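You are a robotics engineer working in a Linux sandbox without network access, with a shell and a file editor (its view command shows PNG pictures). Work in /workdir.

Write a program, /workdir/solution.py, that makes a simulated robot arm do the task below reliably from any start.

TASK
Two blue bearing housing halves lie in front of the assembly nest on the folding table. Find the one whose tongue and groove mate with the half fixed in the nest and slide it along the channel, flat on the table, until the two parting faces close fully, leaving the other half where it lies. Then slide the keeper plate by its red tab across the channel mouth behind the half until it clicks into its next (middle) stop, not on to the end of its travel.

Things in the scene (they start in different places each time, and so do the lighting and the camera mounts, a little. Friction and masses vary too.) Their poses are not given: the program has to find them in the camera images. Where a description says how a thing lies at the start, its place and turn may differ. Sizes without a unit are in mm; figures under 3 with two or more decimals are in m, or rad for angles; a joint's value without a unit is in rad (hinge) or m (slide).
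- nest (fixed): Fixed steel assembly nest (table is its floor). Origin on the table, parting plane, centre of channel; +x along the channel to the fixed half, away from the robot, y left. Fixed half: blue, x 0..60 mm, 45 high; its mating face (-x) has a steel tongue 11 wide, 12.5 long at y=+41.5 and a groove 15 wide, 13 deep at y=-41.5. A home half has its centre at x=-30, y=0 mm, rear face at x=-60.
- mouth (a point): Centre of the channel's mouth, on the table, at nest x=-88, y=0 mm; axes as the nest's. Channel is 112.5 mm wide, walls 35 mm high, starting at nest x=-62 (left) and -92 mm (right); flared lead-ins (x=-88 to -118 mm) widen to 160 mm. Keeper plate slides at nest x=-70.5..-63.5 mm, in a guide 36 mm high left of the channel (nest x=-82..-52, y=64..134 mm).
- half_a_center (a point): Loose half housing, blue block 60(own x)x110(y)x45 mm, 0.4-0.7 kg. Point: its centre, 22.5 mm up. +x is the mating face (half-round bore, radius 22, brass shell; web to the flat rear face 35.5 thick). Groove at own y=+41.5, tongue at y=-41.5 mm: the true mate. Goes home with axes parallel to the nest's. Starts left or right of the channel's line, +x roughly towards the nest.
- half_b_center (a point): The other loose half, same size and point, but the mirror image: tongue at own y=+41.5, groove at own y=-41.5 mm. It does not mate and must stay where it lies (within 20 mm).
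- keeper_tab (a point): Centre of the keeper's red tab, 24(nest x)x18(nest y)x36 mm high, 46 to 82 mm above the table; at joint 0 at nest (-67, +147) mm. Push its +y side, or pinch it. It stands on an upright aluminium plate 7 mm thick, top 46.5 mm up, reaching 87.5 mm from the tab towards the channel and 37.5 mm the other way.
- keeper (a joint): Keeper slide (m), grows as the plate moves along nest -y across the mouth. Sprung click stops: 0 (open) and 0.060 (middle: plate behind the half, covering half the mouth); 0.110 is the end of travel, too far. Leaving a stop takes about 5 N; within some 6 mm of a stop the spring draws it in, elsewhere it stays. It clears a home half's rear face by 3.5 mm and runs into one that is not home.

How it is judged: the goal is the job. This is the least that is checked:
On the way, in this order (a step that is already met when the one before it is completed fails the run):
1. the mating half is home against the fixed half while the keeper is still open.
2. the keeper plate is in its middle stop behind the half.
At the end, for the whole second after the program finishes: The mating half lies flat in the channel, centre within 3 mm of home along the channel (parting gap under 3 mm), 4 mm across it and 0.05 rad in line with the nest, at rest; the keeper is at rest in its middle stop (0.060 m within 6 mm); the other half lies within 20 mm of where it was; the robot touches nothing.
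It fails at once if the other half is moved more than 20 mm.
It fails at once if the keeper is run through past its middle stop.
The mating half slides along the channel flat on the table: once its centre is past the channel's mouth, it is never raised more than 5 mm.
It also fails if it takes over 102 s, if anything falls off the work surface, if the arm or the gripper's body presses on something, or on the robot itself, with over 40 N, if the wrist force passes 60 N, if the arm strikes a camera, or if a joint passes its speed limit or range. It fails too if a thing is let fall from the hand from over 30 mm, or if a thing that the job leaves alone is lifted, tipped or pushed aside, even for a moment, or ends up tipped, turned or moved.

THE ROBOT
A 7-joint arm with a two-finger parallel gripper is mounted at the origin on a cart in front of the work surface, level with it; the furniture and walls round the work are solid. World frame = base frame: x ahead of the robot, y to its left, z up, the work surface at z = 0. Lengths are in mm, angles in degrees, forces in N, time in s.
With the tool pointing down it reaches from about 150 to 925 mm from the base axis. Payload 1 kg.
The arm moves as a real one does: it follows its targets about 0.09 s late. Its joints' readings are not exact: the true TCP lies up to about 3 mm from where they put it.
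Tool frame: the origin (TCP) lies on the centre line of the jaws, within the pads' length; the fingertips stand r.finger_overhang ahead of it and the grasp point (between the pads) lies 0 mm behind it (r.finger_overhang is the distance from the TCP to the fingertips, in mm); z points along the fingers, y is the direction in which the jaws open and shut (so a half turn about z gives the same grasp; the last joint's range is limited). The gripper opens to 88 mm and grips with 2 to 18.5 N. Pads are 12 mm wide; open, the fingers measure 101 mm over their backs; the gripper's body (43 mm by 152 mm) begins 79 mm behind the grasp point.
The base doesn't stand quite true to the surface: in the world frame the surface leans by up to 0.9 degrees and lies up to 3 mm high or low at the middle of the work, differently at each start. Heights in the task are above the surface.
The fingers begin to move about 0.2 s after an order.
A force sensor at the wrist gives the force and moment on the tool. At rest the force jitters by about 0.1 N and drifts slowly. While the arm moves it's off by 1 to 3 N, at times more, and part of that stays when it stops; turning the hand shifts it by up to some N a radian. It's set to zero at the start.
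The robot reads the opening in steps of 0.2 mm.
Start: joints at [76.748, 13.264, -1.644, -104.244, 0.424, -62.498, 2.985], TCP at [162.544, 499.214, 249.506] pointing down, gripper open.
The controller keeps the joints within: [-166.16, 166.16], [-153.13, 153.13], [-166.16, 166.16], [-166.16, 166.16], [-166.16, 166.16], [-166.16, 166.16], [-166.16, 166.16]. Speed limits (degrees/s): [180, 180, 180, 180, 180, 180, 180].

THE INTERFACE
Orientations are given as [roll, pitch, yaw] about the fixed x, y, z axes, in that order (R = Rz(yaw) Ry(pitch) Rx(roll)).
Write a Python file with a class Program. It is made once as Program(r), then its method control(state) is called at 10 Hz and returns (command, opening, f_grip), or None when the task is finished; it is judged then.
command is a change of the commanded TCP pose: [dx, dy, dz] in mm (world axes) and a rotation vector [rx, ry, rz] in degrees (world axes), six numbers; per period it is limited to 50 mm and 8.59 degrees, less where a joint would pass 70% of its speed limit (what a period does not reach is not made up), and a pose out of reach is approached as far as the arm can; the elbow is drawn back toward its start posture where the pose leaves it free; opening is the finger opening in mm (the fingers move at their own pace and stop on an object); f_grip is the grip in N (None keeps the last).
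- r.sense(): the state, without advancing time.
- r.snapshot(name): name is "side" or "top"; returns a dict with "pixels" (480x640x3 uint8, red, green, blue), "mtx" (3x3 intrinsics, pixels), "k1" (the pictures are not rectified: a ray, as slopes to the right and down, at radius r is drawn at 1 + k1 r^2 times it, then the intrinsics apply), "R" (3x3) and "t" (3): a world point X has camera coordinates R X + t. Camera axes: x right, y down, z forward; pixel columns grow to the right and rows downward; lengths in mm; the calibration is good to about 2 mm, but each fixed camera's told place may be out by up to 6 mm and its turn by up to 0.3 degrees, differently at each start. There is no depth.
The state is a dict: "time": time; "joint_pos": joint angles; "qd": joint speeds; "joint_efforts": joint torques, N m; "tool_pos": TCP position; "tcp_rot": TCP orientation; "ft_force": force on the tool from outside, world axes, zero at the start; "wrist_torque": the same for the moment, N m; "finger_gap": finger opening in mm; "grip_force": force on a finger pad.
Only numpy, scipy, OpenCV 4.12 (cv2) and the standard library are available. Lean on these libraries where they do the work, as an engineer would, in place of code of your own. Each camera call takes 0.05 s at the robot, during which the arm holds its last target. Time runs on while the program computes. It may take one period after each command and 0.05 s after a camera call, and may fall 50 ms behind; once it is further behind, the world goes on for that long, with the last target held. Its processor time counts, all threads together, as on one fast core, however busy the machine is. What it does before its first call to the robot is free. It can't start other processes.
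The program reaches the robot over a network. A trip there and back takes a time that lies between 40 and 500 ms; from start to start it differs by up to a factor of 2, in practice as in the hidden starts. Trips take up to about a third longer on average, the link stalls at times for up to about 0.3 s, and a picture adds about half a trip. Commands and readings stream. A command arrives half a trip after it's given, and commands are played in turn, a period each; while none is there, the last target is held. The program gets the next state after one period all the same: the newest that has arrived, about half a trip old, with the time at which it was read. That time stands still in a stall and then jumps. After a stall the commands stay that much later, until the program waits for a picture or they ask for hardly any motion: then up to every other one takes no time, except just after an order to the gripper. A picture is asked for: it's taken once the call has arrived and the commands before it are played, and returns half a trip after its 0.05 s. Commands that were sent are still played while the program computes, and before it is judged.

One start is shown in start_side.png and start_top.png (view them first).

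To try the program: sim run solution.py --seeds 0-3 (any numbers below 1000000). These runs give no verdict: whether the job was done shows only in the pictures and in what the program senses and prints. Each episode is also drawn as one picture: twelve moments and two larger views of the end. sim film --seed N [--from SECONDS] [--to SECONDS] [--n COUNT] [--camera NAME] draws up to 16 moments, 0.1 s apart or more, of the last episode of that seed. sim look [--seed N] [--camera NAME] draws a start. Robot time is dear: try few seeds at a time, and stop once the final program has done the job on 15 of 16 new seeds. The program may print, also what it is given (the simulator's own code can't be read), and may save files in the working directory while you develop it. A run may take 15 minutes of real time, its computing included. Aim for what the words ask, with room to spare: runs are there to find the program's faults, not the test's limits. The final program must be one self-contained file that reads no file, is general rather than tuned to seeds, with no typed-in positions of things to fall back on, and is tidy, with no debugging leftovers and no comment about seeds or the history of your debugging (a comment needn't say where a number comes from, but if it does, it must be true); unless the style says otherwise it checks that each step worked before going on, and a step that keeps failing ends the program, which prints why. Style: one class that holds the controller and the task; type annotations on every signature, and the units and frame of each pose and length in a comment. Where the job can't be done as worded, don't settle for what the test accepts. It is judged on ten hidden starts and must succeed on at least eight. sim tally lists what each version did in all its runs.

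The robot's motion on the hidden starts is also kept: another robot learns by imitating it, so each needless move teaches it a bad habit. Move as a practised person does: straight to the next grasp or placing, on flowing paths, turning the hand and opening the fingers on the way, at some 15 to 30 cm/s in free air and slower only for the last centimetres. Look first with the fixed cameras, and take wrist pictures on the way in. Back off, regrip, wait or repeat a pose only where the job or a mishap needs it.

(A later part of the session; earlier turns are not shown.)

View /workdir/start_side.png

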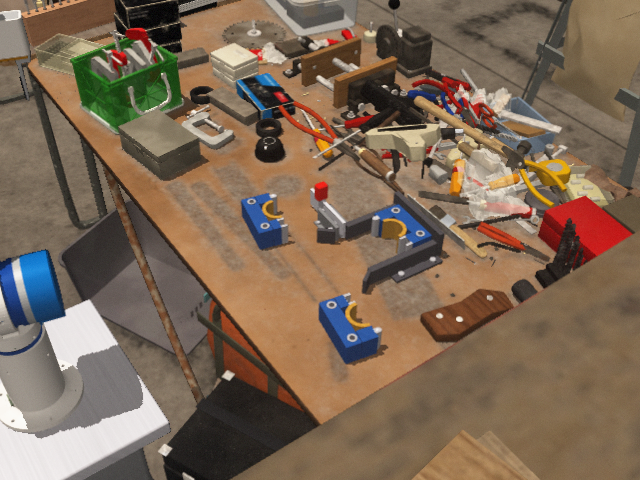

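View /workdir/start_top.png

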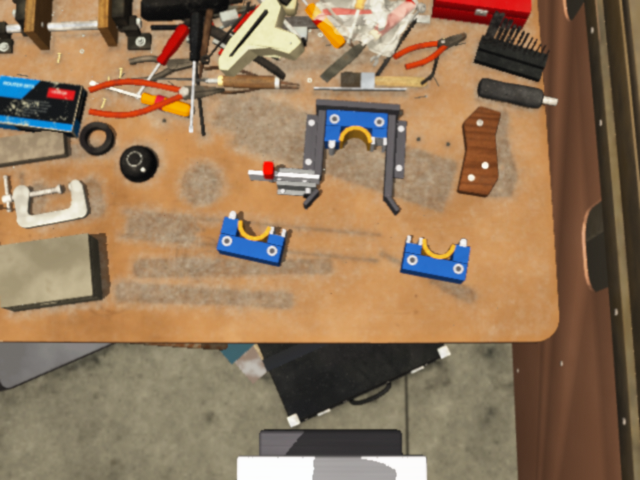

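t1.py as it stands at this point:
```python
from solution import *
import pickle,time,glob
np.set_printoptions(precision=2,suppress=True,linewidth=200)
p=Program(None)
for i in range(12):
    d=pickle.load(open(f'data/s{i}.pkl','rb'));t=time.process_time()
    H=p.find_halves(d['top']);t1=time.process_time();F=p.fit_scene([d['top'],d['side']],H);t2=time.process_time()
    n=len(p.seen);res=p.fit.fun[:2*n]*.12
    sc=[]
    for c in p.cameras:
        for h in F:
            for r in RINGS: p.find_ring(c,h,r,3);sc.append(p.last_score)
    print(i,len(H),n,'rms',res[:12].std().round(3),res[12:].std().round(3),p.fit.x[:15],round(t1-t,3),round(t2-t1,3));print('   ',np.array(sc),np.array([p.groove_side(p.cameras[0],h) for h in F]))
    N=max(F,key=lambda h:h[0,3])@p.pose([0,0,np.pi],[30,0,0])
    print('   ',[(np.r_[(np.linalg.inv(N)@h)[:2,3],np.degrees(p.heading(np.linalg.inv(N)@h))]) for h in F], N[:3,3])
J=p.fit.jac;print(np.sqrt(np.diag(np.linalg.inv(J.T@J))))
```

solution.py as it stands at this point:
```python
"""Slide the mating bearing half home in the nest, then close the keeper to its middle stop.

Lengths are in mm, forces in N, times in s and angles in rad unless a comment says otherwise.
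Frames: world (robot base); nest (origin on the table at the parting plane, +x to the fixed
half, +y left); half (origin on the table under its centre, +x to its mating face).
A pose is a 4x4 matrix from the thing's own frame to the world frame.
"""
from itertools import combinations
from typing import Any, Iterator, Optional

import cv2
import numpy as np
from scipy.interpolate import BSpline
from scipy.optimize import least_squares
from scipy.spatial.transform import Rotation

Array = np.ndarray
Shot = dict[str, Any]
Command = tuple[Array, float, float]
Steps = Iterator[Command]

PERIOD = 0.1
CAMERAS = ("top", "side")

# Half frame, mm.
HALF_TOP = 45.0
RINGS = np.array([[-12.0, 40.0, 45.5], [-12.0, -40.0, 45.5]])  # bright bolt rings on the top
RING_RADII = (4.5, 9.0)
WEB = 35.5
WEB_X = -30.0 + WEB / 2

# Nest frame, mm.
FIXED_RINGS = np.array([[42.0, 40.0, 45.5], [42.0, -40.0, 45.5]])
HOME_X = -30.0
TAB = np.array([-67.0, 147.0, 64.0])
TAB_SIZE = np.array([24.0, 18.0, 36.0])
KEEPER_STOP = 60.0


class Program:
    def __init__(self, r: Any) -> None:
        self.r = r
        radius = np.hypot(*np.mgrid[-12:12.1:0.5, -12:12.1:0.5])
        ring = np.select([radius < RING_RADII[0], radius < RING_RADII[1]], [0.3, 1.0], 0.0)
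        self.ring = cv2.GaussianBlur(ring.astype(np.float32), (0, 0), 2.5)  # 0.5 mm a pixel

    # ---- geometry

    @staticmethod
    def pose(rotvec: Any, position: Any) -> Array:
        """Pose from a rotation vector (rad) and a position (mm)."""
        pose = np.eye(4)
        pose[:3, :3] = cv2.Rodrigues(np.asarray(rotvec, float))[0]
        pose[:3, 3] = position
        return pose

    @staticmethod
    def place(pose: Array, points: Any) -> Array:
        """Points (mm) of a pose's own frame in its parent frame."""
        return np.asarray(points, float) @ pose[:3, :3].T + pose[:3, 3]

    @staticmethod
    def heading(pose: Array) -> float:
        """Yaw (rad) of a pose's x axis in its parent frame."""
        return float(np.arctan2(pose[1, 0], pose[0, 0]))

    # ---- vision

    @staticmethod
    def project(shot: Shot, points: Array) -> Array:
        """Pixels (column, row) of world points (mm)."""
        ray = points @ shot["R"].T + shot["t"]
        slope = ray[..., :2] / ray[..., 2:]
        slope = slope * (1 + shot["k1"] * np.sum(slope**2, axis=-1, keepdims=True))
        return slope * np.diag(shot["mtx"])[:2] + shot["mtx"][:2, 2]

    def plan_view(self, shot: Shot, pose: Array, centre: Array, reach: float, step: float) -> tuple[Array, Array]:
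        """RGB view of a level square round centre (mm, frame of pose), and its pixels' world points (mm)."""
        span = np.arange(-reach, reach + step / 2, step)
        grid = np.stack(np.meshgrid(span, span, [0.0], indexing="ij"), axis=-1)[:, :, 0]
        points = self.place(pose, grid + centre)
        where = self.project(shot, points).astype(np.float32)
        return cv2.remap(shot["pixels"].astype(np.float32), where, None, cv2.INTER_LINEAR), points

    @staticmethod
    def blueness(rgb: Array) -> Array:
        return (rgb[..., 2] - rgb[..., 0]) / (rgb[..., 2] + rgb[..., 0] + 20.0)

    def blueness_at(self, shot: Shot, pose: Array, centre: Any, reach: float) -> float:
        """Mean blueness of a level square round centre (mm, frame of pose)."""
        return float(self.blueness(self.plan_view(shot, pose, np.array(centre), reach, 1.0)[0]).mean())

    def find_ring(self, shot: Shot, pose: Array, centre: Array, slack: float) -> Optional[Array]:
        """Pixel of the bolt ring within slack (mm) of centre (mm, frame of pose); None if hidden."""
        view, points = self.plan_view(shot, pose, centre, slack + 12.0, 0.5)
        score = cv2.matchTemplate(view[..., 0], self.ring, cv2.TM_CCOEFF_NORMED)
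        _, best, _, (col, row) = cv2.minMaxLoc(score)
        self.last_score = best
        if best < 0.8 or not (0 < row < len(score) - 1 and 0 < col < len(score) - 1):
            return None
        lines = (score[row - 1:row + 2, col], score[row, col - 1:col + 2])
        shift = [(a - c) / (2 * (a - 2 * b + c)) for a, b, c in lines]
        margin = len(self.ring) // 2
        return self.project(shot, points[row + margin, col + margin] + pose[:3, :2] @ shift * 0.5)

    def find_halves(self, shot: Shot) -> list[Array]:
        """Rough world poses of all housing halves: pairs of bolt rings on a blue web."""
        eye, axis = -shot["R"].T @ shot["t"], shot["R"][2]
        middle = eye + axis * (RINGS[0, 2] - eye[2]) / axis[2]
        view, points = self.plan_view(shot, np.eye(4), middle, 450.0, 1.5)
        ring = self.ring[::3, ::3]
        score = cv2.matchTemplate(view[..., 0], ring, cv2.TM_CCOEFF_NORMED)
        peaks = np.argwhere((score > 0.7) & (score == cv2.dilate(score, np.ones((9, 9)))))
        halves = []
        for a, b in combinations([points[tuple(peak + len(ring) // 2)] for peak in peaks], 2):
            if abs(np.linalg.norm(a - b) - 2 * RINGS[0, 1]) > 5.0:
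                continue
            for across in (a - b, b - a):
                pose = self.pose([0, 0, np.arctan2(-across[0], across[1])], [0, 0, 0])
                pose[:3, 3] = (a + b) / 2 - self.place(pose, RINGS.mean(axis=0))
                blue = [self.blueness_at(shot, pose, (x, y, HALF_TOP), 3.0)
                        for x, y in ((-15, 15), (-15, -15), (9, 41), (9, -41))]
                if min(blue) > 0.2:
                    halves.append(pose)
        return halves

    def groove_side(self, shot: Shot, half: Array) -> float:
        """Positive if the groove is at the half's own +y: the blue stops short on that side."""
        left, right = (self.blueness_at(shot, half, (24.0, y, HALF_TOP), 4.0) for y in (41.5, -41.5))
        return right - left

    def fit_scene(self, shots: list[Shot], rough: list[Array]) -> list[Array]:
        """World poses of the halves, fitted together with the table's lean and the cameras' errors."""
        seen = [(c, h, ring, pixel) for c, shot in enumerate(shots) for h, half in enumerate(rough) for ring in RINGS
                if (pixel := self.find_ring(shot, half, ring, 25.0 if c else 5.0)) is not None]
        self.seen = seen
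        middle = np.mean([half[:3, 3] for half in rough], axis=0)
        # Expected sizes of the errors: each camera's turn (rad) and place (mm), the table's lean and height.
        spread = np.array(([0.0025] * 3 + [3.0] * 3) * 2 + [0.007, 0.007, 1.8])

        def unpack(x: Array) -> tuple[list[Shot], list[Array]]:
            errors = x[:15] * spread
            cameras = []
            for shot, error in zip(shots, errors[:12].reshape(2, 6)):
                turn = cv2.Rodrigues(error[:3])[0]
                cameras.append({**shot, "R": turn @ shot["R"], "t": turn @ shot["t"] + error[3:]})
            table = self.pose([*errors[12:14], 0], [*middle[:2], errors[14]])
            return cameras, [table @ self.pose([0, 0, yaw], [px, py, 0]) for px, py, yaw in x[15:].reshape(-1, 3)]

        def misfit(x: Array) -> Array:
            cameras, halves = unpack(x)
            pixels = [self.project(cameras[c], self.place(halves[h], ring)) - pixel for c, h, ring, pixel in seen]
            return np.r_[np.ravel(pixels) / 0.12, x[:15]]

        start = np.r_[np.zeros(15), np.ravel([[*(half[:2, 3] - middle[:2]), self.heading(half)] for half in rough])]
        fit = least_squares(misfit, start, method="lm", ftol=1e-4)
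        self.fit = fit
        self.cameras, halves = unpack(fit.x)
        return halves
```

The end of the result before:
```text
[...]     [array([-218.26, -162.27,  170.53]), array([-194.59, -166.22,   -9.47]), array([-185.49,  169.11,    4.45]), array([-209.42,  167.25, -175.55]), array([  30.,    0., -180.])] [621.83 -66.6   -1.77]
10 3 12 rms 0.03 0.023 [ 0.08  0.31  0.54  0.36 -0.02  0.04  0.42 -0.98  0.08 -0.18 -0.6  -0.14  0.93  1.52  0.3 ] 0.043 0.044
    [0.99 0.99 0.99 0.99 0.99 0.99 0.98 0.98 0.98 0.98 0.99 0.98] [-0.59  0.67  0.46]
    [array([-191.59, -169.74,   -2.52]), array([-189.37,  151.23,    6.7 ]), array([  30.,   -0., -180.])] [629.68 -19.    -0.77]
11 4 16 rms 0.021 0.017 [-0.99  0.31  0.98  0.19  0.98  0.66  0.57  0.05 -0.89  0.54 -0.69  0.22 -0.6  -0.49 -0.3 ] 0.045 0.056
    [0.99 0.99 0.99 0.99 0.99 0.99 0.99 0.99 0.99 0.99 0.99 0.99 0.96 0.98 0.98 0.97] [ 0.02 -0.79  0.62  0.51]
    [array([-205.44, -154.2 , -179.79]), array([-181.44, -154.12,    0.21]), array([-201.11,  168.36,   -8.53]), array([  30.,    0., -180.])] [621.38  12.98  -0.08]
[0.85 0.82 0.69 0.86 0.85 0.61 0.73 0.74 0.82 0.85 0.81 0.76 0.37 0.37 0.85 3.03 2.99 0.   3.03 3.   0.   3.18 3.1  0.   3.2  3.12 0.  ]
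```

```bash
cd /workdir; python3 - <<'E'
s=open('solution.py').read()
s=s.replace('''                blue = [self.blueness_at(shot, pose, (x, y, HALF_TOP), 3.0)
                        for x, y in ((-15, 15), (-15, -15), (9, 41), (9, -41))]
                if min(blue) > 0.2:
''','''                shell, *body = (self.blueness_at(shot, pose, (x, y, HALF_TOP), 2.0)
                                for x, y in ((3, 0), (-22, 0), (-12, 20), (-12, -20), (9, 41), (9, -41)))
                if shell < 0.0 and min(body) > 0.15:
''').replace('/ 0.12,','/ 0.06,')
open('solution.py','w').write(s)
open('exp.py','w').write(s+'''
    def control(self, state):
        if not hasattr(self,'steps'):
            self.log=[];self.pics={};self.steps=self.job();self.tag='';self.state=state
        self.state=state
        self.log.append((self.tag,state,getattr(self,'pos',state['tool_pos']).copy()))
        c=next(self.steps,None)
        if c is None:
            import pickle;pickle.dump((self.log,self.pics,self.nest,self.half,self.cameras),open('/workdir/data/exp.pkl','wb'))
        return c
    def step(self,pos,rot):
        c=np.r_[pos-self.pos,(rot*self.rot.inv()).as_rotvec(degrees=True)]
        self.pos,self.rot=np.array(pos),rot
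        return c,self.opening,self.grip
    def hold(self,t):
        for _ in range(round(t/PERIOD)): yield self.step(self.pos,self.rot)
    def glide(self,points,rot,speed,turn_by=1.0,acc=400.):
        pts=np.vstack([self.pos,points]);k=min(2,len(pts)-1)
        u=np.linspace(0,1,300)
        path=BSpline(np.r_[[0]*k,np.linspace(0,1,len(pts)-k+1),[1]*k],pts,k)(u)
        s=np.r_[0,np.cumsum(np.linalg.norm(np.diff(path,axis=0),axis=1))]
        v=np.minimum(speed,np.sqrt(2*np.minimum(acc*s,acc*.4*(s[-1]-s))))
        t=np.r_[0,np.cumsum(np.diff(s)/((v[1:]+v[:-1])/2))]
        n=int(np.ceil(t[-1]/PERIOD));r0=self.rot;turn=(rot*r0.inv()).as_rotvec()
        for tt in np.linspace(0,t[-1],n+1)[1:]:
            f=min(1,np.interp(tt,t,s)/s[-1]/turn_by);f=f*f*(3-2*f)
            yield self.step(np.array([np.interp(tt,t,p) for p in path.T]),Rotation.from_rotvec(turn*f)*r0)
    def hand(self,pose):
        return Rotation.from_matrix(pose[:3,:3])*Rotation.from_euler('xyz',[180,0,90],degrees=True)
    def snap(self,k):
        self.pics[k]=[self.r.snapshot(n) for n in CAMERAS];self.pics[k].append(self.r.sense());return self.pics[k][:2]
    def job(self):
        self.pos=self.state['tool_pos'].copy();self.rot=Rotation.from_euler('xyz',self.state['tcp_rot'],degrees=True)
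        self.opening,self.grip=74.,18.
        shots=self.snap('start')
        H=self.fit_scene(shots,self.find_halves(shots[0]));H.sort(key=lambda h:h[0,0])
        self.nest=N=H[0]@self.pose([0,0,np.pi],[30,0,0])
        self.half=A=max(H[1:],key=lambda h:self.groove_side(self.cameras[0],h))
        Z=30
        self.tag='reach'
        yield from self.glide(self.place(A,[[WEB_X,0,170],[WEB_X,0,Z]]),self.hand(A),280,.85)
        self.tag='grasp';self.opening=20
        yield from self.hold(1.8)
        self.snap('grasp')
        self.tag='slide'
        a=self.place(np.linalg.inv(N),self.pos)
        yield from self.glide(self.place(N,[[-205,a[1]*.7,Z],[-205,0,Z],[-160+WEB_X,0,Z]]),self.hand(N),150,.7)
        yield from self.hold(.5)
        self.snap('stage')
        self.tag='ztest'
        p=self.pos.copy()
        for dz in (-.5,-1,-1.5,-2,-1,0):
            yield self.step(p+[0,0,dz],self.rot)
            yield from self.hold(.5)
        self.tag='open';self.opening=50
        yield from self.hold(1)
        self.tag='totab'
        yield from self.glide(self.place(N,[[-172,0,115],[-120,100,115]]),self.rot,200)
        self.opening=0
        yield from self.glide(self.place(N,[[-67,180,115],[-67,180,70]]),self.rot,200)
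        yield from self.hold(.5)
        self.snap('tab')
''')
E
python3 t1.py | grep rms | cut -c1-30; sim run exp.py --seeds 0; ls pics
```

```text
0 3 12 rms 0.025 0.026 [ 0.72 
1 3 12 rms 0.037 0.04 [-0.74 -
2 3 12 rms 0.03 0.027 [ 0.29  
3 3 12 rms 0.031 0.053 [-0.1  
4 3 12 rms 0.041 0.046 [-0.33 
5 3 12 rms 0.044 0.041 [-0.18 
6 3 12 rms 0.024 0.025 [-0.15 
7 3 12 rms 0.032 0.041 [ 0.59 
8 3 12 rms 0.038 0.059 [-0.21 
9 3 12 rms 0.019 0.032 [ 0.77 
10 3 12 rms 0.05 0.038 [-0.02 
11 3 12 rms 0.029 0.023 [-1.06
seed 0: ran (21.87 s, 0.11 s of it while the program computed)
  peaks (forces smoothed over 0.04 s; joint_speed as a share of its limit): {'wrist_N': 14.5, 'joint_speed': 0.36}
seed 0 drawn, picture: /workdir/pics/film_15_0.png
1 run
film_15_0.png
```

View /workdir/pics/film_15_0.png

```bash
cd /workdir; cat > an.py <<'E'
from solution import *
import pickle
np.set_printoptions(precision=1,suppress=True,linewidth=200)
log,pics,N,A,cams=pickle.load(open('data/exp.pkl','rb'));p=Program(None);Ni=np.linalg.inv(N)
for tag,s,c in log: print(tag,round(s['time'],2),p.place(Ni,c),p.place(Ni,s['tool_pos']),s['ft_force']@N[:3,:3],round(s['wrist_torque'][2],2),round(s['finger_gap'],1),round(s['grip_force'],1),s['joint_pos'][[2,6]])
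rows=[]
for n,sl in ((0,np.s_[100:340,200:500]),(1,np.s_[130:370,190:490])):
    rows.append(np.hstack([cv2.resize(pics[k][n]['pixels'][sl][...,::-1],None,fx=2.2,fy=2.2,interpolation=cv2.INTER_CUBIC) for k in ('grasp','stage','tab')]))
cv2.imwrite('z1.png',np.vstack(rows))
E
python3 an.py
```

View /workdir/z1.png

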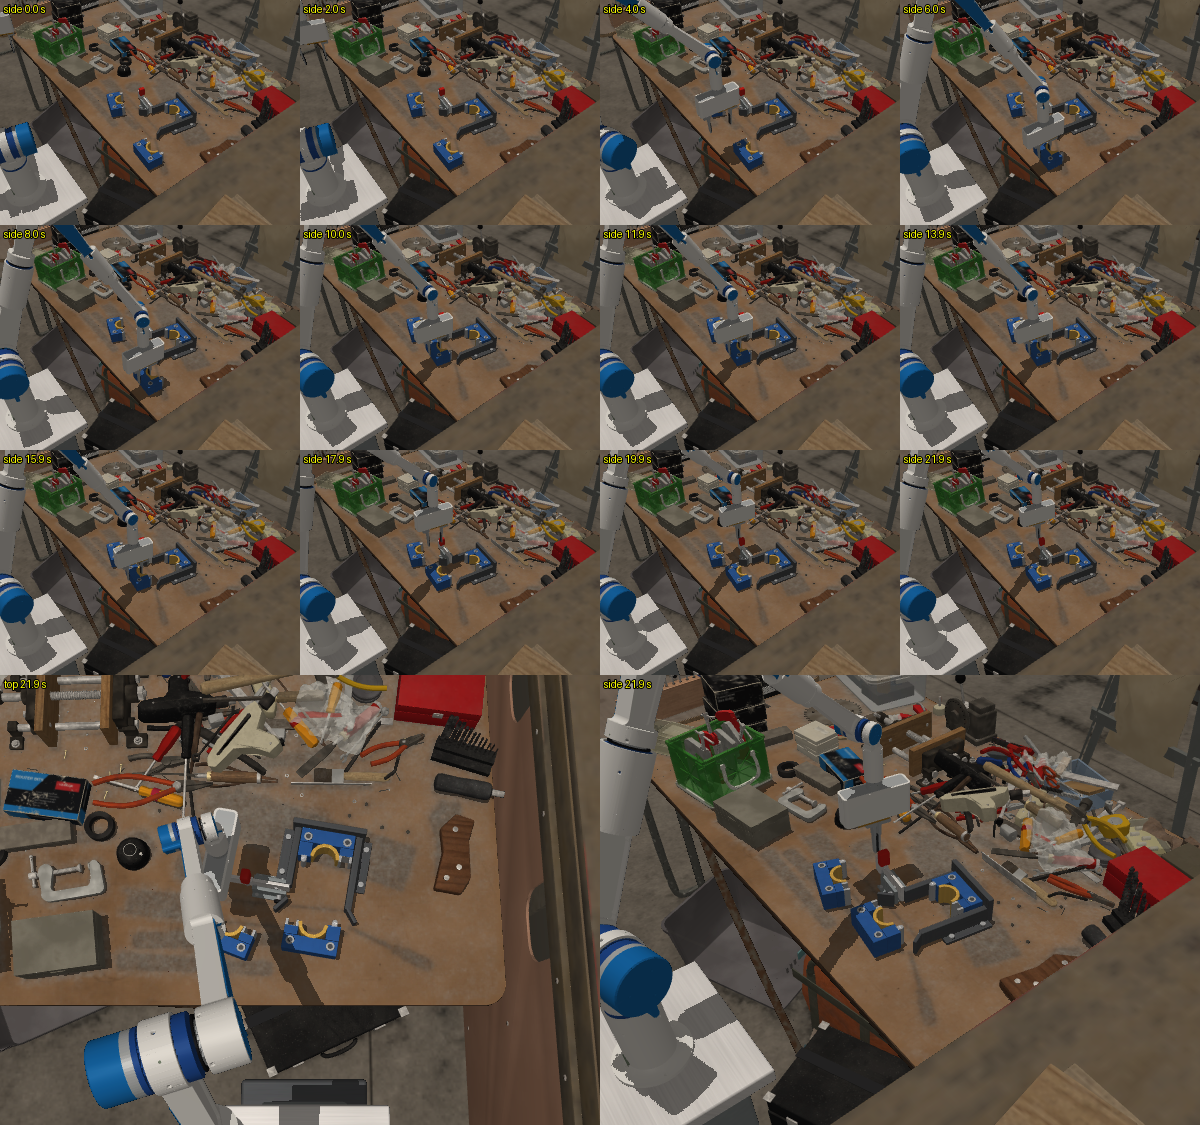

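```text
 0.0 [-554.6  446.6  243. ] [-554.6  446.6  243. ] [0. 0. 0.] -0.0 88.2 0.0 [-1.6  3. ]
reach 1.03 [-553.1  444.1  242.7] [-554.6  446.7  243. ] [0. 0. 0.] 0.0 88.2 0.0 [-1.6  3. ]
reach 1.12 [-550.7  440.   242.1] [-554.6  446.7  243. ] [-0. -0. -0.] -0.0 88.2 0.0 [-1.6  3. ]
reach 1.27 [-545.9  431.9  241.1] [-554.6  446.7  243. ] [ 0.1  0.1 -0.1] 0.01 88.2 0.0 [-1.6  3. ]
reach 1.37 [-539.2  420.5  239.7] [-554.6  446.7  243.1] [-0.2  0.5 -0.1] -0.0 88.2 0.0 [-1.6  2.9]
reach 1.45 [-530.5  405.9  237.8] [-554.1  445.3  243. ] [-0.1 -0.2  0. ] -0.01 88.2 0.0 [-1.7  2.8]
reach 1.53 [-520.   387.9  235.4] [-552.   441.5  242.5] [-0.7  0.7 -0.2] 0.0 80.6 0.0 [-1.8  2.4]
reach 1.64 [-507.5  366.8  232.5] [-546.6  432.7  241.4] [0.1 0.5 1.3] 0.0 74.6 0.0 [-2.2  1.7]
reach 1.77 [-493.7  343.5  229.1] [-536.9  416.5  239.5] [-0.7  1.1 -0.5] 0.0 74.0 0.0 [-2.8  0.3]
reach 1.83 [-479.9  320.1  225.7] [-531.6  407.8  238.4] [-0.2  0.6  0.1] -0.0 74.0 0.0 [-3.2 -0.5]
reach 1.93 [-466.2  296.8  222. ] [-521.1  390.3  236.2] [1.  0.6 0.4] 0.0 74.0 0.0 [-4.  -2.3]
reach 2.06 [-452.4  273.5  218.2] [-505.6  364.1  232.6] [0.1 0.4 0.3] 0.0 74.0 0.0 [-5.1 -5.3]
reach 2.17 [-438.7  250.2  214.2] [-489.7  336.9  228.8] [-1.4 -0.   0.1] 0.0 74.0 0.0 [-6.5 -8.6]
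reach 2.25 [-424.9  227.   210.1] [-481.1  321.4  226.5] [ 0.4 -0.1  0.8] -0.0 74.0 0.0 [ -7.3 -10.4]
reach 2.33 [-411.2  203.7  205.7] [-472.3  307.5  224.4] [-0.2  2.1  0.4] 0.0 74.0 0.0 [ -8.  -12.7]
reach 2.47 [-397.5  180.5  201.1] [-454.3  276.8  219.3] [-0.3  0.5  0.1] 0.01 74.0 0.0 [ -9.9 -17.2]
reach 2.55 [-383.9  157.4  196.2] [-442.9  257.3  216.1] [-0.5  0.1  0.1] -0.0 74.0 0.0 [-11.1 -20.4]
reach 2.67 [-370.2  134.3  191.1] [-426.9  230.1  211.3] [-0.1  0.2 -0.3] 0.0 74.0 0.0 [-12.9 -25.1]
reach 2.73 [-356.6  111.2  185.6] [-417.7  214.7  208.4] [ 0.7  1.3 -1.7] 0.0 74.0 0.0 [-14.1 -27.9]
reach 2.86 [-343.    88.2  179.8] [-401.1  185.9  202.8] [ 0.  -0.8  0.4] -0.01 74.0 0.0 [-16.2 -33.4]
reach 2.93 [-329.5   65.3  173.6] [-391.5  170.   199.5] [-0.3  0.9  0.3] 0.0 74.0 0.0 [-17.5 -36.8]
reach 3.06 [-316.    42.5  167. ] [-374.6  141.5  193.5] [-0.   0.3  1.5] -0.0 74.0 0.0 [-19.9 -43.1]
reach 3.16 [-302.6   19.7  159.8] [-360.9  118.5  188.6] [-0.8 -0.1 -0.6] 0.0 74.0 0.0 [-21.8 -48.5]
reach 3.22 [-289.6   -2.3  152.1] [-353.   105.1  185.4] [-0.6 -1.4  0.8] 0.0 74.0 0.0 [-22.9 -51.8]
reach 3.37 [-277.5  -22.8  144.3] [-332.7   70.8  176.5] [-0.2 -1.  -0.2] 0.01 74.0 0.0 [-25.7 -60.8]
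reach 3.42 [-266.2  -42.   136.2] [-325.1   57.4  172.5] [-1.1 -0.   1. ] -0.0 74.0 0.0 [-26.6 -64.4]
reach 3.55 [-255.8  -59.6  127.9] [-309.7   28.4  163.2] [ 0.6 -1.  -1.2] 0.01 74.0 0.0 [-28.4 -72.5]
reach 3.61 [-246.3  -75.7  119.4] [-302.    15.4  158.9] [-0.5  0.8 -1.9] 0.01 74.0 0.0 [-29.  -76.3]
reach 3.77 [-237.7  -90.3  110.6] [-281.1  -19.9  146.1] [ 0.2 -0.6  0.7] 0.0 74.0 0.0 [-29.7 -86.5]
reach 3.83 [-230.  -103.2  101.6] [-274.3  -31.9  141.6] [0.8 0.  0.6] 0.0 74.0 0.0 [-29.7 -89.7]
reach 3.98 [-223.3 -114.5   92.5] [-259.2  -58.5  130.2] [-0.7 -0.3 -0.1] -0.0 74.0 0.0 [-29.  -96.5]
reach 4.07 [-217.7 -124.1   83.2] [-250.4  -73.6  122.4] [-0.  -0.6  1.4] 0.0 74.0 0.0 [ -28.2 -100.2]
reach 4.14 [-213.1 -131.9   74. ] [-243.7  -84.9  116. ] [ 0.2 -1.6 -0.5] 0.01 74.0 0.0 [ -27.4 -102.9]
reach 4.27 [-209.5 -137.9   64.9] [-233.9 -101.8  105.1] [ 0.2 -0.8  0.5] -0.01 74.0 0.0 [ -26.  -106.4]
reach 4.38 [-207.  -142.3   56.4] [-226.9 -113.7   95.9] [-1.4  0.8  0. ] -0.01 74.0 0.0 [ -24.7 -108.9]
reach 4.45 [-205.3 -145.1   48.7] [-222.4 -121.3   89.1] [ 0.1  0.7 -0.7] 0.0 74.0 0.0 [ -23.8 -110.3]
reach 4.56 [-204.4 -146.7   42.1] [-216.9 -130.7   79.1] [ 0.1  1.1 -0.7] 0.0 74.0 0.0 [ -22.4 -112. ]
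reach 4.65 [-203.9 -147.4   36.8] [-213.3 -137.    70.8] [ 0.3 -0.  -0.3] 0.01 74.0 0.0 [ -21.3 -113.1]
reach 4.77 [-203.7 -147.7   33.1] [-209.7 -142.7   60.6] [-0.8 -1.3  0.3] 0.0 74.0 0.0 [ -19.9 -114.1]
reach 4.83 [-203.7 -147.8   30.8] [-208.1 -144.5   55.7] [-0.1 -0.  -0.6] 0.0 74.0 0.0 [ -19.3 -114.5]
reach 4.97 [-203.7 -147.8   30. ] [-204.4 -147.    44.7] [-0.1 -0.5 -0. ] 0.0 74.0 0.0 [ -17.7 -114.9]
grasp 5.06 [-203.7 -147.8   30. ] [-203.1 -147.5   40. ] [-0.1 -0.5 -0.4] -0.0 74.0 0.0 [ -16.9 -115. ]
grasp 5.17 [-203.7 -147.8   30. ] [-203.2 -147.8   34.7] [-0.3 -1.  -0.4] -0.0 74.0 0.0 [ -16.1 -115. ]
grasp 5.27 [-203.7 -147.8   30. ] [-203.4 -147.8   32.1] [ 0.1 -0.5  0. ] 0.01 74.0 0.0 [ -15.5 -114.8]
grasp 5.36 [-203.7 -147.8   30. ] [-203.5 -147.8   30.9] [-0.3  0.1  0.2] -0.0 74.0 0.0 [ -15.1 -114.5]
grasp 5.47 [-203.7 -147.8   30. ] [-203.7 -147.8   30. ] [-0.4 -0.1  0.1] -0.0 74.0 0.0 [ -14.6 -114.1]
grasp 5.55 [-203.7 -147.8   30. ] [-203.9 -147.8   29.6] [-0.2 -0.   0.2] -0.0 71.8 0.0 [ -14.3 -113.8]
grasp 5.63 [-203.7 -147.8   30. ] [-203.8 -147.8   29.8] [-0.4  0.1  0.1] -0.0 59.6 0.0 [ -14.  -113.6]
grasp 5.77 [-203.7 -147.8   30. ] [-203.5 -147.8   30.1] [-0.2 -0.4 -1. ] -0.01 36.6 16.8 [ -13.5 -113.1]
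grasp 5.87 [-203.7 -147.8   30. ] [-203.6 -147.8   30.1] [ 0.2 -0.2 -2.3] 0.02 36.6 16.5 [ -13.1 -112.9]
grasp 5.97 [-203.7 -147.8   30. ] [-203.6 -147.8   30.1] [ 0.5 -0.4 -3.2] 0.04 36.6 16.4 [ -12.8 -112.6]
grasp 6.07 [-203.7 -147.8   30. ] [-203.6 -147.8   30.1] [ 0.7 -0.2 -3.8] 0.01 36.6 16.5 [ -12.5 -112.3]
grasp 6.16 [-203.7 -147.8   30. ] [-203.7 -147.7   30.1] [ 0.6 -0.1 -4.2] 0.0 36.6 16.6 [ -12.2 -112. ]
grasp 6.22 [-203.7 -147.8   30. ] [-203.8 -147.7   30.1] [ 0.5 -0.2 -4.4] 0.0 36.6 16.6 [ -12.  -111.9]
grasp 6.38 [-203.7 -147.8   30. ] [-204.  -147.7   30.1] [ 0.5  0.1 -4.7] 0.0 36.6 16.5 [ -11.5 -111.5]
grasp 6.47 [-203.7 -147.8   30. ] [-204.1 -147.7   30.1] [ 0.3  0.2 -4.6] 0.01 36.6 16.5 [ -11.3 -111.2]
grasp 6.56 [-203.7 -147.8   30. ] [-204.  -147.7   30.2] [ 0.2  0.  -4.8] 0.02 36.6 16.5 [ -11.  -111.1]
grasp 6.65 [-203.7 -147.8   30. ] [-204.  -147.7   30.2] [ 0.1  0.2 -4.9] 0.02 36.6 16.5 [ -10.8 -110.8]
grasp 6.75 [-203.7 -147.8   30. ] [-204.  -147.7   30.2] [ 0.   0.4 -4.7] 0.02 36.6 16.5 [ -10.5 -110.6]
slide 7.88 [-203.8 -145.9   30. ] [-203.9 -147.8   30.3] [-0.6  0.3 -5. ] -0.0 36.6 16.6 [  -9.5 -109.7]
slide 7.97 [-203.9 -140.2   30. ] [-203.9 -147.8   30.3] [-0.7  0.4 -5.1] 0.01 36.6 16.6 [  -9.5 -109.7]
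slide 8.07 [-204.2 -130.6   30. ] [-203.9 -147.8   30.3] [-0.6  0.5 -5. ] 0.0 36.6 16.6 [  -9.5 -109.7]
slide 8.15 [-204.4 -117.3   30. ] [-203.8 -147.8   30.3] [-0.8  0.  -5.4] 0.0 36.6 16.6 [  -9.5 -109.6]
slide 8.27 [-204.7 -102.7   30. ] [-203.1 -146.3   30.5] [ 0.  -0.5 -6.2] -0.0 36.6 16.6 [  -9.3 -109.1]
slide 8.38 [-204.8  -88.    30. ] [-203.6 -139.5   30.4] [-0.4 -1.5 -6.1] -0.0 36.6 16.7 [  -9.1 -107.9]
slide 8.48 [-204.9  -73.4   30. ] [-204.1 -127.9   30.4] [-0.6 -0.9 -5.2] -0.0 36.6 16.7 [  -9. -106.]
slide 8.58 [-205.   -58.7   30. ] [-204.2 -114.    30.4] [-0.2 -0.2 -6.9] -0.0 36.6 16.6 [  -9.  -103.5]
slide 8.69 [-204.8  -44.3   30. ] [-204.5  -97.7   30.4] [-0.3 -0.7 -6.2] 0.0 36.6 16.6 [  -9.  -100.5]
slide 8.77 [-203.4  -31.4   30. ] [-204.4  -86.3   30.4] [ 1.3  0.1 -6.2] -0.01 36.6 16.6 [ -9.  -98.4]
slide 8.88 [-200.5  -20.4   30. ] [-204.5  -72.5   30.4] [-0.5 -1.4 -6.8] -0.01 36.6 16.7 [ -9.  -95.8]
slide 8.97 [-195.9  -11.6   30. ] [-204.7  -60.1   30.3] [-0.2 -1.2 -4.6] -0.01 36.6 16.7 [ -9.  -93.4]
slide 9.09 [-190.2   -5.5   30. ] [-205.4  -44.4   30.2] [-1.  -1.3 -5. ] -0.01 36.6 16.7 [ -9.  -90.5]
slide 9.18 [-184.2   -2.1   30. ] [-204.6  -32.8   30.7] [-0.3 -0.2 -6.1] 0.0 36.6 16.6 [ -8.8 -88.6]
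slide 9.28 [-179.1   -0.6   30. ] [-201.5  -21.3   31. ] [-0.2  0.1 -6.2] 0.0 36.6 16.6 [ -8.6 -87. ]
slide 9.38 [-175.3   -0.1   30. ] [-197.   -12.9   30.9] [-0.5  0.2 -5.9] 0.01 36.6 16.6 [ -8.4 -85.8]
slide 9.45 [-173.   -0.   30.] [-192.6   -7.8   30.7] [-0.2  0.4 -5.5] 0.01 36.6 16.6 [ -8.2 -85.1]
slide 9.58 [-172.3    0.    30. ] [-184.5   -2.4   30.5] [ 0.3  0.1 -6.1] 0.01 36.6 16.6 [ -7.8 -84.3]
slide 9.68 [-172.3    0.    30. ] [-180.3   -0.4   30.4] [ 0.1 -0.3 -5.4] -0.01 36.6 16.6 [ -7.6 -84.1]
slide 9.72 [-172.3    0.    30. ] [-178.2    0.1   30.3] [-0.6  0.  -6.3] -0.01 36.6 16.7 [ -7.5 -84. ]
slide 9.83 [-172.3    0.    30. ] [-174.5    0.3   30.3] [-0.3  0.2 -5.5] -0.01 36.6 16.6 [ -7.3 -83.8]
slide 9.97 [-172.3    0.    30. ] [-172.5    0.1   30.3] [-0.7  0.1 -5.6] -0.01 36.6 16.6 [ -7.  -83.6]
slide 10.07 [-172.3    0.    30. ] [-172.3    0.    30.2] [-0.9  0.2 -4.8] 0.0 36.6 16.6 [ -6.9 -83.5]
ztest 11.19 [-172.2   -0.    29.5] [-172.    -0.1   30.4] [-0.3  0.1 -5.9] 0.01 36.6 16.6 [ -6.3 -83. ]
ztest 11.26 [-172.2   -0.    29.5] [-172.1   -0.1   30.4] [-0.2 -0.1 -5.9] 0.01 36.6 16.6 [ -6.3 -83. ]
ztest 11.4 [-172.2   -0.    29.5] [-172.1   -0.1   30.4] [-0.2 -0.  -5.8] 0.01 36.6 16.6 [ -6.3 -83. ]
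ztest 11.47 [-172.2   -0.    29.5] [-172.    -0.1   30.4] [-0.2 -0.2 -6.1] 0.0 36.6 16.6 [ -6.3 -83. ]
ztest 11.58 [-172.2   -0.    29.5] [-172.2    0.    30.2] [-0.3 -0.2 -5. ] -0.0 36.6 16.6 [ -6.1 -82.9]
ztest 11.69 [-172.2   -0.    29.5] [-172.3    0.    30.1] [-1.  -0.1 -3.2] 0.01 36.6 16.6 [ -6.  -82.9]
ztest 11.8 [-172.2   -0.    29. ] [-172.3   -0.    30.1] [-1.   0.  -2.9] 0.0 36.6 16.6 [ -5.9 -82.7]
ztest 11.88 [-172.2   -0.    29. ] [-172.3    0.    30.1] [-1.3 -0.  -2.6] 0.0 36.6 16.6 [ -5.8 -82.7]
ztest 12.01 [-172.2   -0.    29. ] [-172.3    0.    30. ] [-1.5  0.  -2. ] 0.0 36.6 16.7 [ -5.6 -82.5]
ztest 12.1 [-172.2   -0.    29. ] [-172.3   -0.    30. ] [-2.   0.1 -0.9] 0.01 36.6 16.7 [ -5.5 -82.5]
ztest 12.21 [-172.2   -0.    29. ] [-172.3    0.    30. ] [-3.4  0.3  3.5] 0.01 36.6 16.7 [ -5.4 -82.4]
ztest 12.27 [-172.2   -0.    29. ] [-172.3    0.    30. ] [-3.7  0.3  4.2] 0.0 36.6 16.7 [ -5.4 -82.3]
ztest 12.4 [-172.2   -0.    28.5] [-172.3    0.    29.9] [-4.2  0.5  5.8] 0.01 36.6 16.7 [ -5.2 -82.2]
ztest 12.5 [-172.2   -0.    28.5] [-172.3    0.    29.9] [-4.1  0.4  5.8] 0.0 36.6 16.7 [ -5.1 -82.1]
ztest 12.58 [-172.2   -0.    28.5] [-172.3    0.    29.9] [-4.1  0.5  5.8] -0.0 36.6 16.7 [ -5.1 -82.1]
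ztest 12.7 [-172.2   -0.    28.5] [-172.3    0.    29.9] [-4.3  0.5  6.7] 0.01 36.6 16.7 [ -5. -82.]
ztest 12.79 [-172.2   -0.    28.5] [-172.3    0.    29.9] [-5.3  0.7  9.7] 0.01 36.6 16.7 [ -4.9 -81.9]
ztest 12.91 [-172.2   -0.    28.5] [-172.3    0.    29.9] [-5.2  0.5  9.4] 0.01 36.6 16.7 [ -4.8 -81.9]
ztest 13.0 [-172.2   -0.    28. ] [-172.3    0.    29.9] [-5.2  0.6  9.3] -0.0 36.6 16.7 [ -4.7 -81.8]
ztest 13.08 [-172.2   -0.    28. ] [-172.3    0.    29.9] [-5.2  0.6  9.4] 0.0 36.6 16.7 [ -4.6 -81.7]
ztest 13.17 [-172.2   -0.    28. ] [-172.3    0.    29.9] [-5.2  0.6  9.4] 0.01 36.6 16.7 [ -4.6 -81.7]
ztest 13.31 [-172.2   -0.    28. ] [-172.3    0.    29.9] [-5.5  0.6 10.6] 0.01 36.6 16.8 [ -4.5 -81.6]
ztest 13.38 [-172.2   -0.    28. ] [-172.3    0.    29.9] [-6.3  0.7 13.1] 0.01 36.6 16.8 [ -4.4 -81.6]
ztest 13.51 [-172.2   -0.    28. ] [-172.3    0.    29.9] [-6.4  0.7 13.1] 0.0 36.6 16.8 [ -4.3 -81.5]
ztest 13.61 [-172.2   -0.    29. ] [-172.3    0.    29.9] [-6.3  0.7 13. ] 0.0 36.6 16.8 [ -4.3 -81.5]
ztest 13.64 [-172.2   -0.    29. ] [-172.2    0.    29.9] [-6.3  0.6 12.9] -0.0 36.6 16.8 [ -4.3 -81.4]
ztest 13.79 [-172.2   -0.    29. ] [-172.3    0.    29.9] [-6.4  0.6 13. ] 0.0 36.6 16.8 [ -4.2 -81.4]
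ztest 13.89 [-172.2   -0.    29. ] [-172.3    0.    29.9] [-6.1  0.6 11.7] 0.01 36.6 16.8 [ -4.1 -81.3]
ztest 14.0 [-172.2   -0.    29. ] [-172.3    0.1   29.9] [-4.   0.5  5.1] -0.0 36.6 16.7 [ -4.  -81.3]
ztest 14.11 [-172.2   -0.    29. ] [-172.3    0.    29.9] [-4.4  0.5  6.1] -0.0 36.6 16.7 [ -4.  -81.2]
ztest 14.19 [-172.3    0.    30. ] [-172.3    0.    29.9] [-4.4  0.4  6.1] 0.0 36.6 16.7 [ -3.9 -81.2]
ztest 14.27 [-172.3    0.    30. ] [-172.3    0.    30. ] [-4.5  0.4  6.1] 0.0 36.6 16.7 [ -3.9 -81.1]
ztest 14.35 [-172.3    0.    30. ] [-172.3    0.    29.9] [-4.3  0.4  6. ] 0.0 36.6 16.7 [ -3.9 -81.1]
ztest 14.49 [-172.3    0.    30. ] [-172.3    0.1   29.9] [-4.2  0.5  5.3] 0.0 36.6 16.7 [ -3.8 -81. ]
ztest 14.57 [-172.3    0.    30. ] [-172.3    0.1   30. ] [-2.5  0.2 -0.5] -0.0 36.6 16.7 [ -3.7 -81. ]
ztest 14.69 [-172.3    0.    30. ] [-172.3    0.    30. ] [-2.5  0.4 -0.8] -0.01 36.6 16.7 [ -3.7 -81. ]
open 14.79 [-172.3    0.    30. ] [-172.3    0.1   30. ] [-2.2  0.4 -1.4] -0.0 36.6 16.7 [ -3.6 -80.9]
open 14.91 [-172.3    0.    30. ] [-172.3    0.1   30. ] [-2.1  0.4 -2.3] -0.01 36.6 16.7 [ -3.6 -80.9]
open 15.01 [-172.3    0.    30. ] [-172.2    0.1   30.1] [-2.1  0.4 -2.9] -0.0 36.6 16.7 [ -3.6 -80.9]
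open 15.06 [-172.3    0.    30. ] [-172.2    0.    30.1] [-1.7  0.6 -3.2] -0.01 36.6 16.7 [ -3.5 -80.8]
open 15.21 [-172.3    0.    30. ] [-172.2   -0.    30.2] [-1.2  0.3 -4.3] -0.01 36.6 16.6 [ -3.5 -80.8]
open 15.28 [-172.3    0.    30. ] [-171.6   -0.1   30.4] [ 1.   0.2 -0.2] -0.0 38.6 0.0 [ -3.5 -80.8]
open 15.4 [-172.3    0.    30. ] [-171.4   -0.5   31. ] [-0.3 -0.1  0.1] 0.01 49.0 0.0 [ -3.5 -80.7]
open 15.5 [-172.3    0.    30. ] [-171.4   -0.2   30.9] [-0.2 -0.1  0. ] -0.0 49.8 0.0 [ -3.4 -80.7]
open 15.6 [-172.3    0.    30. ] [-171.3   -0.1   30.9] [-0.2 -0.2  0. ] -0.01 50.0 0.0 [ -3.4 -80.7]
open 15.68 [-172.3    0.    30. ] [-171.3    0.    30.9] [-0.  -0.  -0.1] 0.01 50.0 0.0 [ -3.4 -80.7]
totab 15.78 [-172.2    0.    32. ] [-171.3    0.1   30.8] [-0.1  0.1 -0.1] 0.01 50.0 0.0 [ -3.3 -80.7]
totab 15.9 [-172.1    0.2   37.8] [-171.4    0.1   30.8] [-0.1  0.  -0.1] -0.0 50.0 0.0 [ -3.3 -80.6]
totab 16.01 [-171.6    1.2   47.5] [-171.5    0.1   30.7] [-0.3  0.1  0.1] 0.0 50.0 0.0 [ -3.3 -80.6]
totab 16.1 [-170.1    4.    60.7] [-171.9    0.1   30.6] [0.  0.1 0. ] 0.0 50.0 0.0 [ -3.2 -80.6]
totab 16.17 [-166.6   10.7   76.5] [-172.2   -0.    30.9] [-0.2 -0.1 -0.1] -0.0 50.0 0.0 [ -3.2 -80.6]
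totab 16.27 [-161.1   21.    90.1] [-173.5   -0.3   34. ] [ 0.1 -0.4 -0.4] -0.0 50.0 0.0 [ -3.2 -80.5]
totab 16.4 [-155.    32.9   99.5] [-173.2    0.8   44. ] [-1.1 -0.9  0.2] 0.0 50.0 0.0 [ -3.2 -80.2]
totab 16.51 [-148.7   44.8  105.7] [-171.1    3.5   57.8] [-0.1  0.5  0.4] 0.01 50.0 0.0 [ -3.3 -79.8]
totab 16.59 [-142.9   56.   109.6] [-168.5    8.    70.4] [-0.9 -0.6 -0.7] 0.0 50.0 0.0 [ -3.4 -79.1]
totab 16.67 [-137.6   66.2  112. ] [-164.9   14.    81.7] [-0.5  0.4  0.9] 0.0 50.0 0.0 [ -3.4 -78.2]
totab 16.8 [-132.9   75.1  113.5] [-156.6   27.4   97.6] [0.1 0.4 0.3] -0.0 50.0 0.0 [ -3.3 -76.5]
totab 16.9 [-129.    82.7  114.3] [-150.2   39.8  105.2] [1.  0.4 0.2] -0.0 50.0 0.0 [ -3.  -75.1]
totab 17.0 [-125.8   88.9  114.7] [-144.1   52.   110.1] [-0.3 -0.2  0.1] -0.0 50.0 0.0 [ -2.7 -73.9]
totab 17.1 [-123.2   93.8  114.9] [-138.8   62.9  112.5] [0.4 0.2 0.8] 0.0 50.0 0.0 [ -2.4 -72.8]
totab 17.2 [-121.4   97.2  115. ] [-134.2   72.3  113.7] [ 0.3 -0.4 -0.3] 0.01 50.0 0.0 [ -2.1 -71.9]
totab 17.31 [-120.4   99.3  115. ] [-129.8   81.   114.5] [-0.9 -0.1 -0.2] 0.0 50.0 0.0 [ -1.9 -71. ]
totab 17.41 [-120.  100.  115.] [-126.5   87.5  114.9] [-0.3 -0.  -0.6] -0.0 50.0 0.0 [ -1.7 -70.4]
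totab 17.51 [-119.   101.5  115. ] [-123.8   92.6  115.1] [-0.2  0.3 -0.8] 0.0 50.0 0.0 [ -1.6 -69.9]
totab 17.58 [-116.   106.1  114.9] [-122.3   95.5  115.2] [-0.1  0.3 -0.4] 0.0 50.0 0.0 [ -1.5 -69.6]
totab 17.7 [-110.9  113.7  114.6] [-120.7   98.6  115.3] [-0.7 -0.1 -0.1] -0.0 50.0 0.0 [ -1.4 -69.4]
totab 17.76 [-103.9  124.3  113.8] [-120.3   99.4  115.3] [-0.5  0.  -0.2] -0.01 50.0 0.0 [ -1.4 -69.3]
totab 17.87 [-95.6 136.8 111.8] [-119.7  100.3  115.3] [-0.2  0.3 -0.1] 0.0 50.0 0.0 [ -1.4 -69.2]
totab 18.0 [-88.1 148.1 108.9] [-117.   104.2  115.4] [-1.   0.2 -0.3] 0.0 46.0 0.0 [ -1.2 -68.8]
totab 18.1 [-81.6 157.9 104.9] [-112.4  111.1  115.2] [-1.1 -0.6  0. ] 0.01 29.8 0.0 [ -1.1 -68.2]
totab 18.18 [-76.3 166.   99.8] [-107.6  118.2  114.8] [-0.6 -0.8 -0.7] 0.0 16.0 0.0 [ -0.9 -67.7]
totab 18.3 [-72.2 172.1  93.8] [-97.8 133.1 112.9] [ 0.6 -0.   0.4] 0.0 1.4 0.0 [ -0.5 -66.5]
totab 18.38 [-69.5 176.2  87.5] [-91.8 142.3 110.9] [0.5 0.6 1.3] -0.0 0.4 0.0 [ -0.3 -65.8]
totab 18.49 [-68.  178.5  81.5] [-83.9 154.6 106.6] [-0.3 -0.  -0. ] -0.0 0.4 0.0 [  0.  -64.9]
totab 18.61 [-67.3 179.5  76.5] [-77.4 164.4 101.1] [-0.6  1.1 -0.2] -0.01 0.4 0.0 [  0.3 -64.2]
totab 18.69 [-67.1 179.9  72.9] [-73.9 169.8  96.3] [-0.3  0.3 -0.2] -0.0 0.4 0.0 [  0.4 -63.8]
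totab 18.77 [-67.  180.   70.7] [-71.1 174.   91.1] [0.1 0.  0.9] -0.0 0.4 0.0 [  0.5 -63.5]
totab 18.88 [-67. 180.  70.] [-69.  177.2  84.9] [-0.3  0.9 -0.1] 0.0 0.4 0.0 [  0.6 -63.2]
totab 18.99 [-67. 180.  70.] [-67.7 178.9  78.6] [-0.1 -0.4 -0.2] 0.0 0.4 0.0 [  0.6 -63.1]
totab 19.08 [-67. 180.  70.] [-67.  179.6  75. ] [-0.5 -0.1 -0.5] -0.01 0.4 0.0 [  0.7 -63. ]
totab 19.21 [-67. 180.  70.] [-66.2 180.2  72.1] [-0.5  0.1  0.3] 0.0 0.4 0.0 [  0.7 -63. ]
totab 19.3 [-67. 180.  70.] [-66.1 180.4  71.2] [-0.5  0.1  0.1] 0.0 0.4 0.0 [  0.7 -63. ]
totab 19.39 [-67. 180.  70.] [-66.3 180.3  70.9] [-0.3  0.1 -0.1] 0.01 0.4 0.0 [  0.7 -63. ]
```

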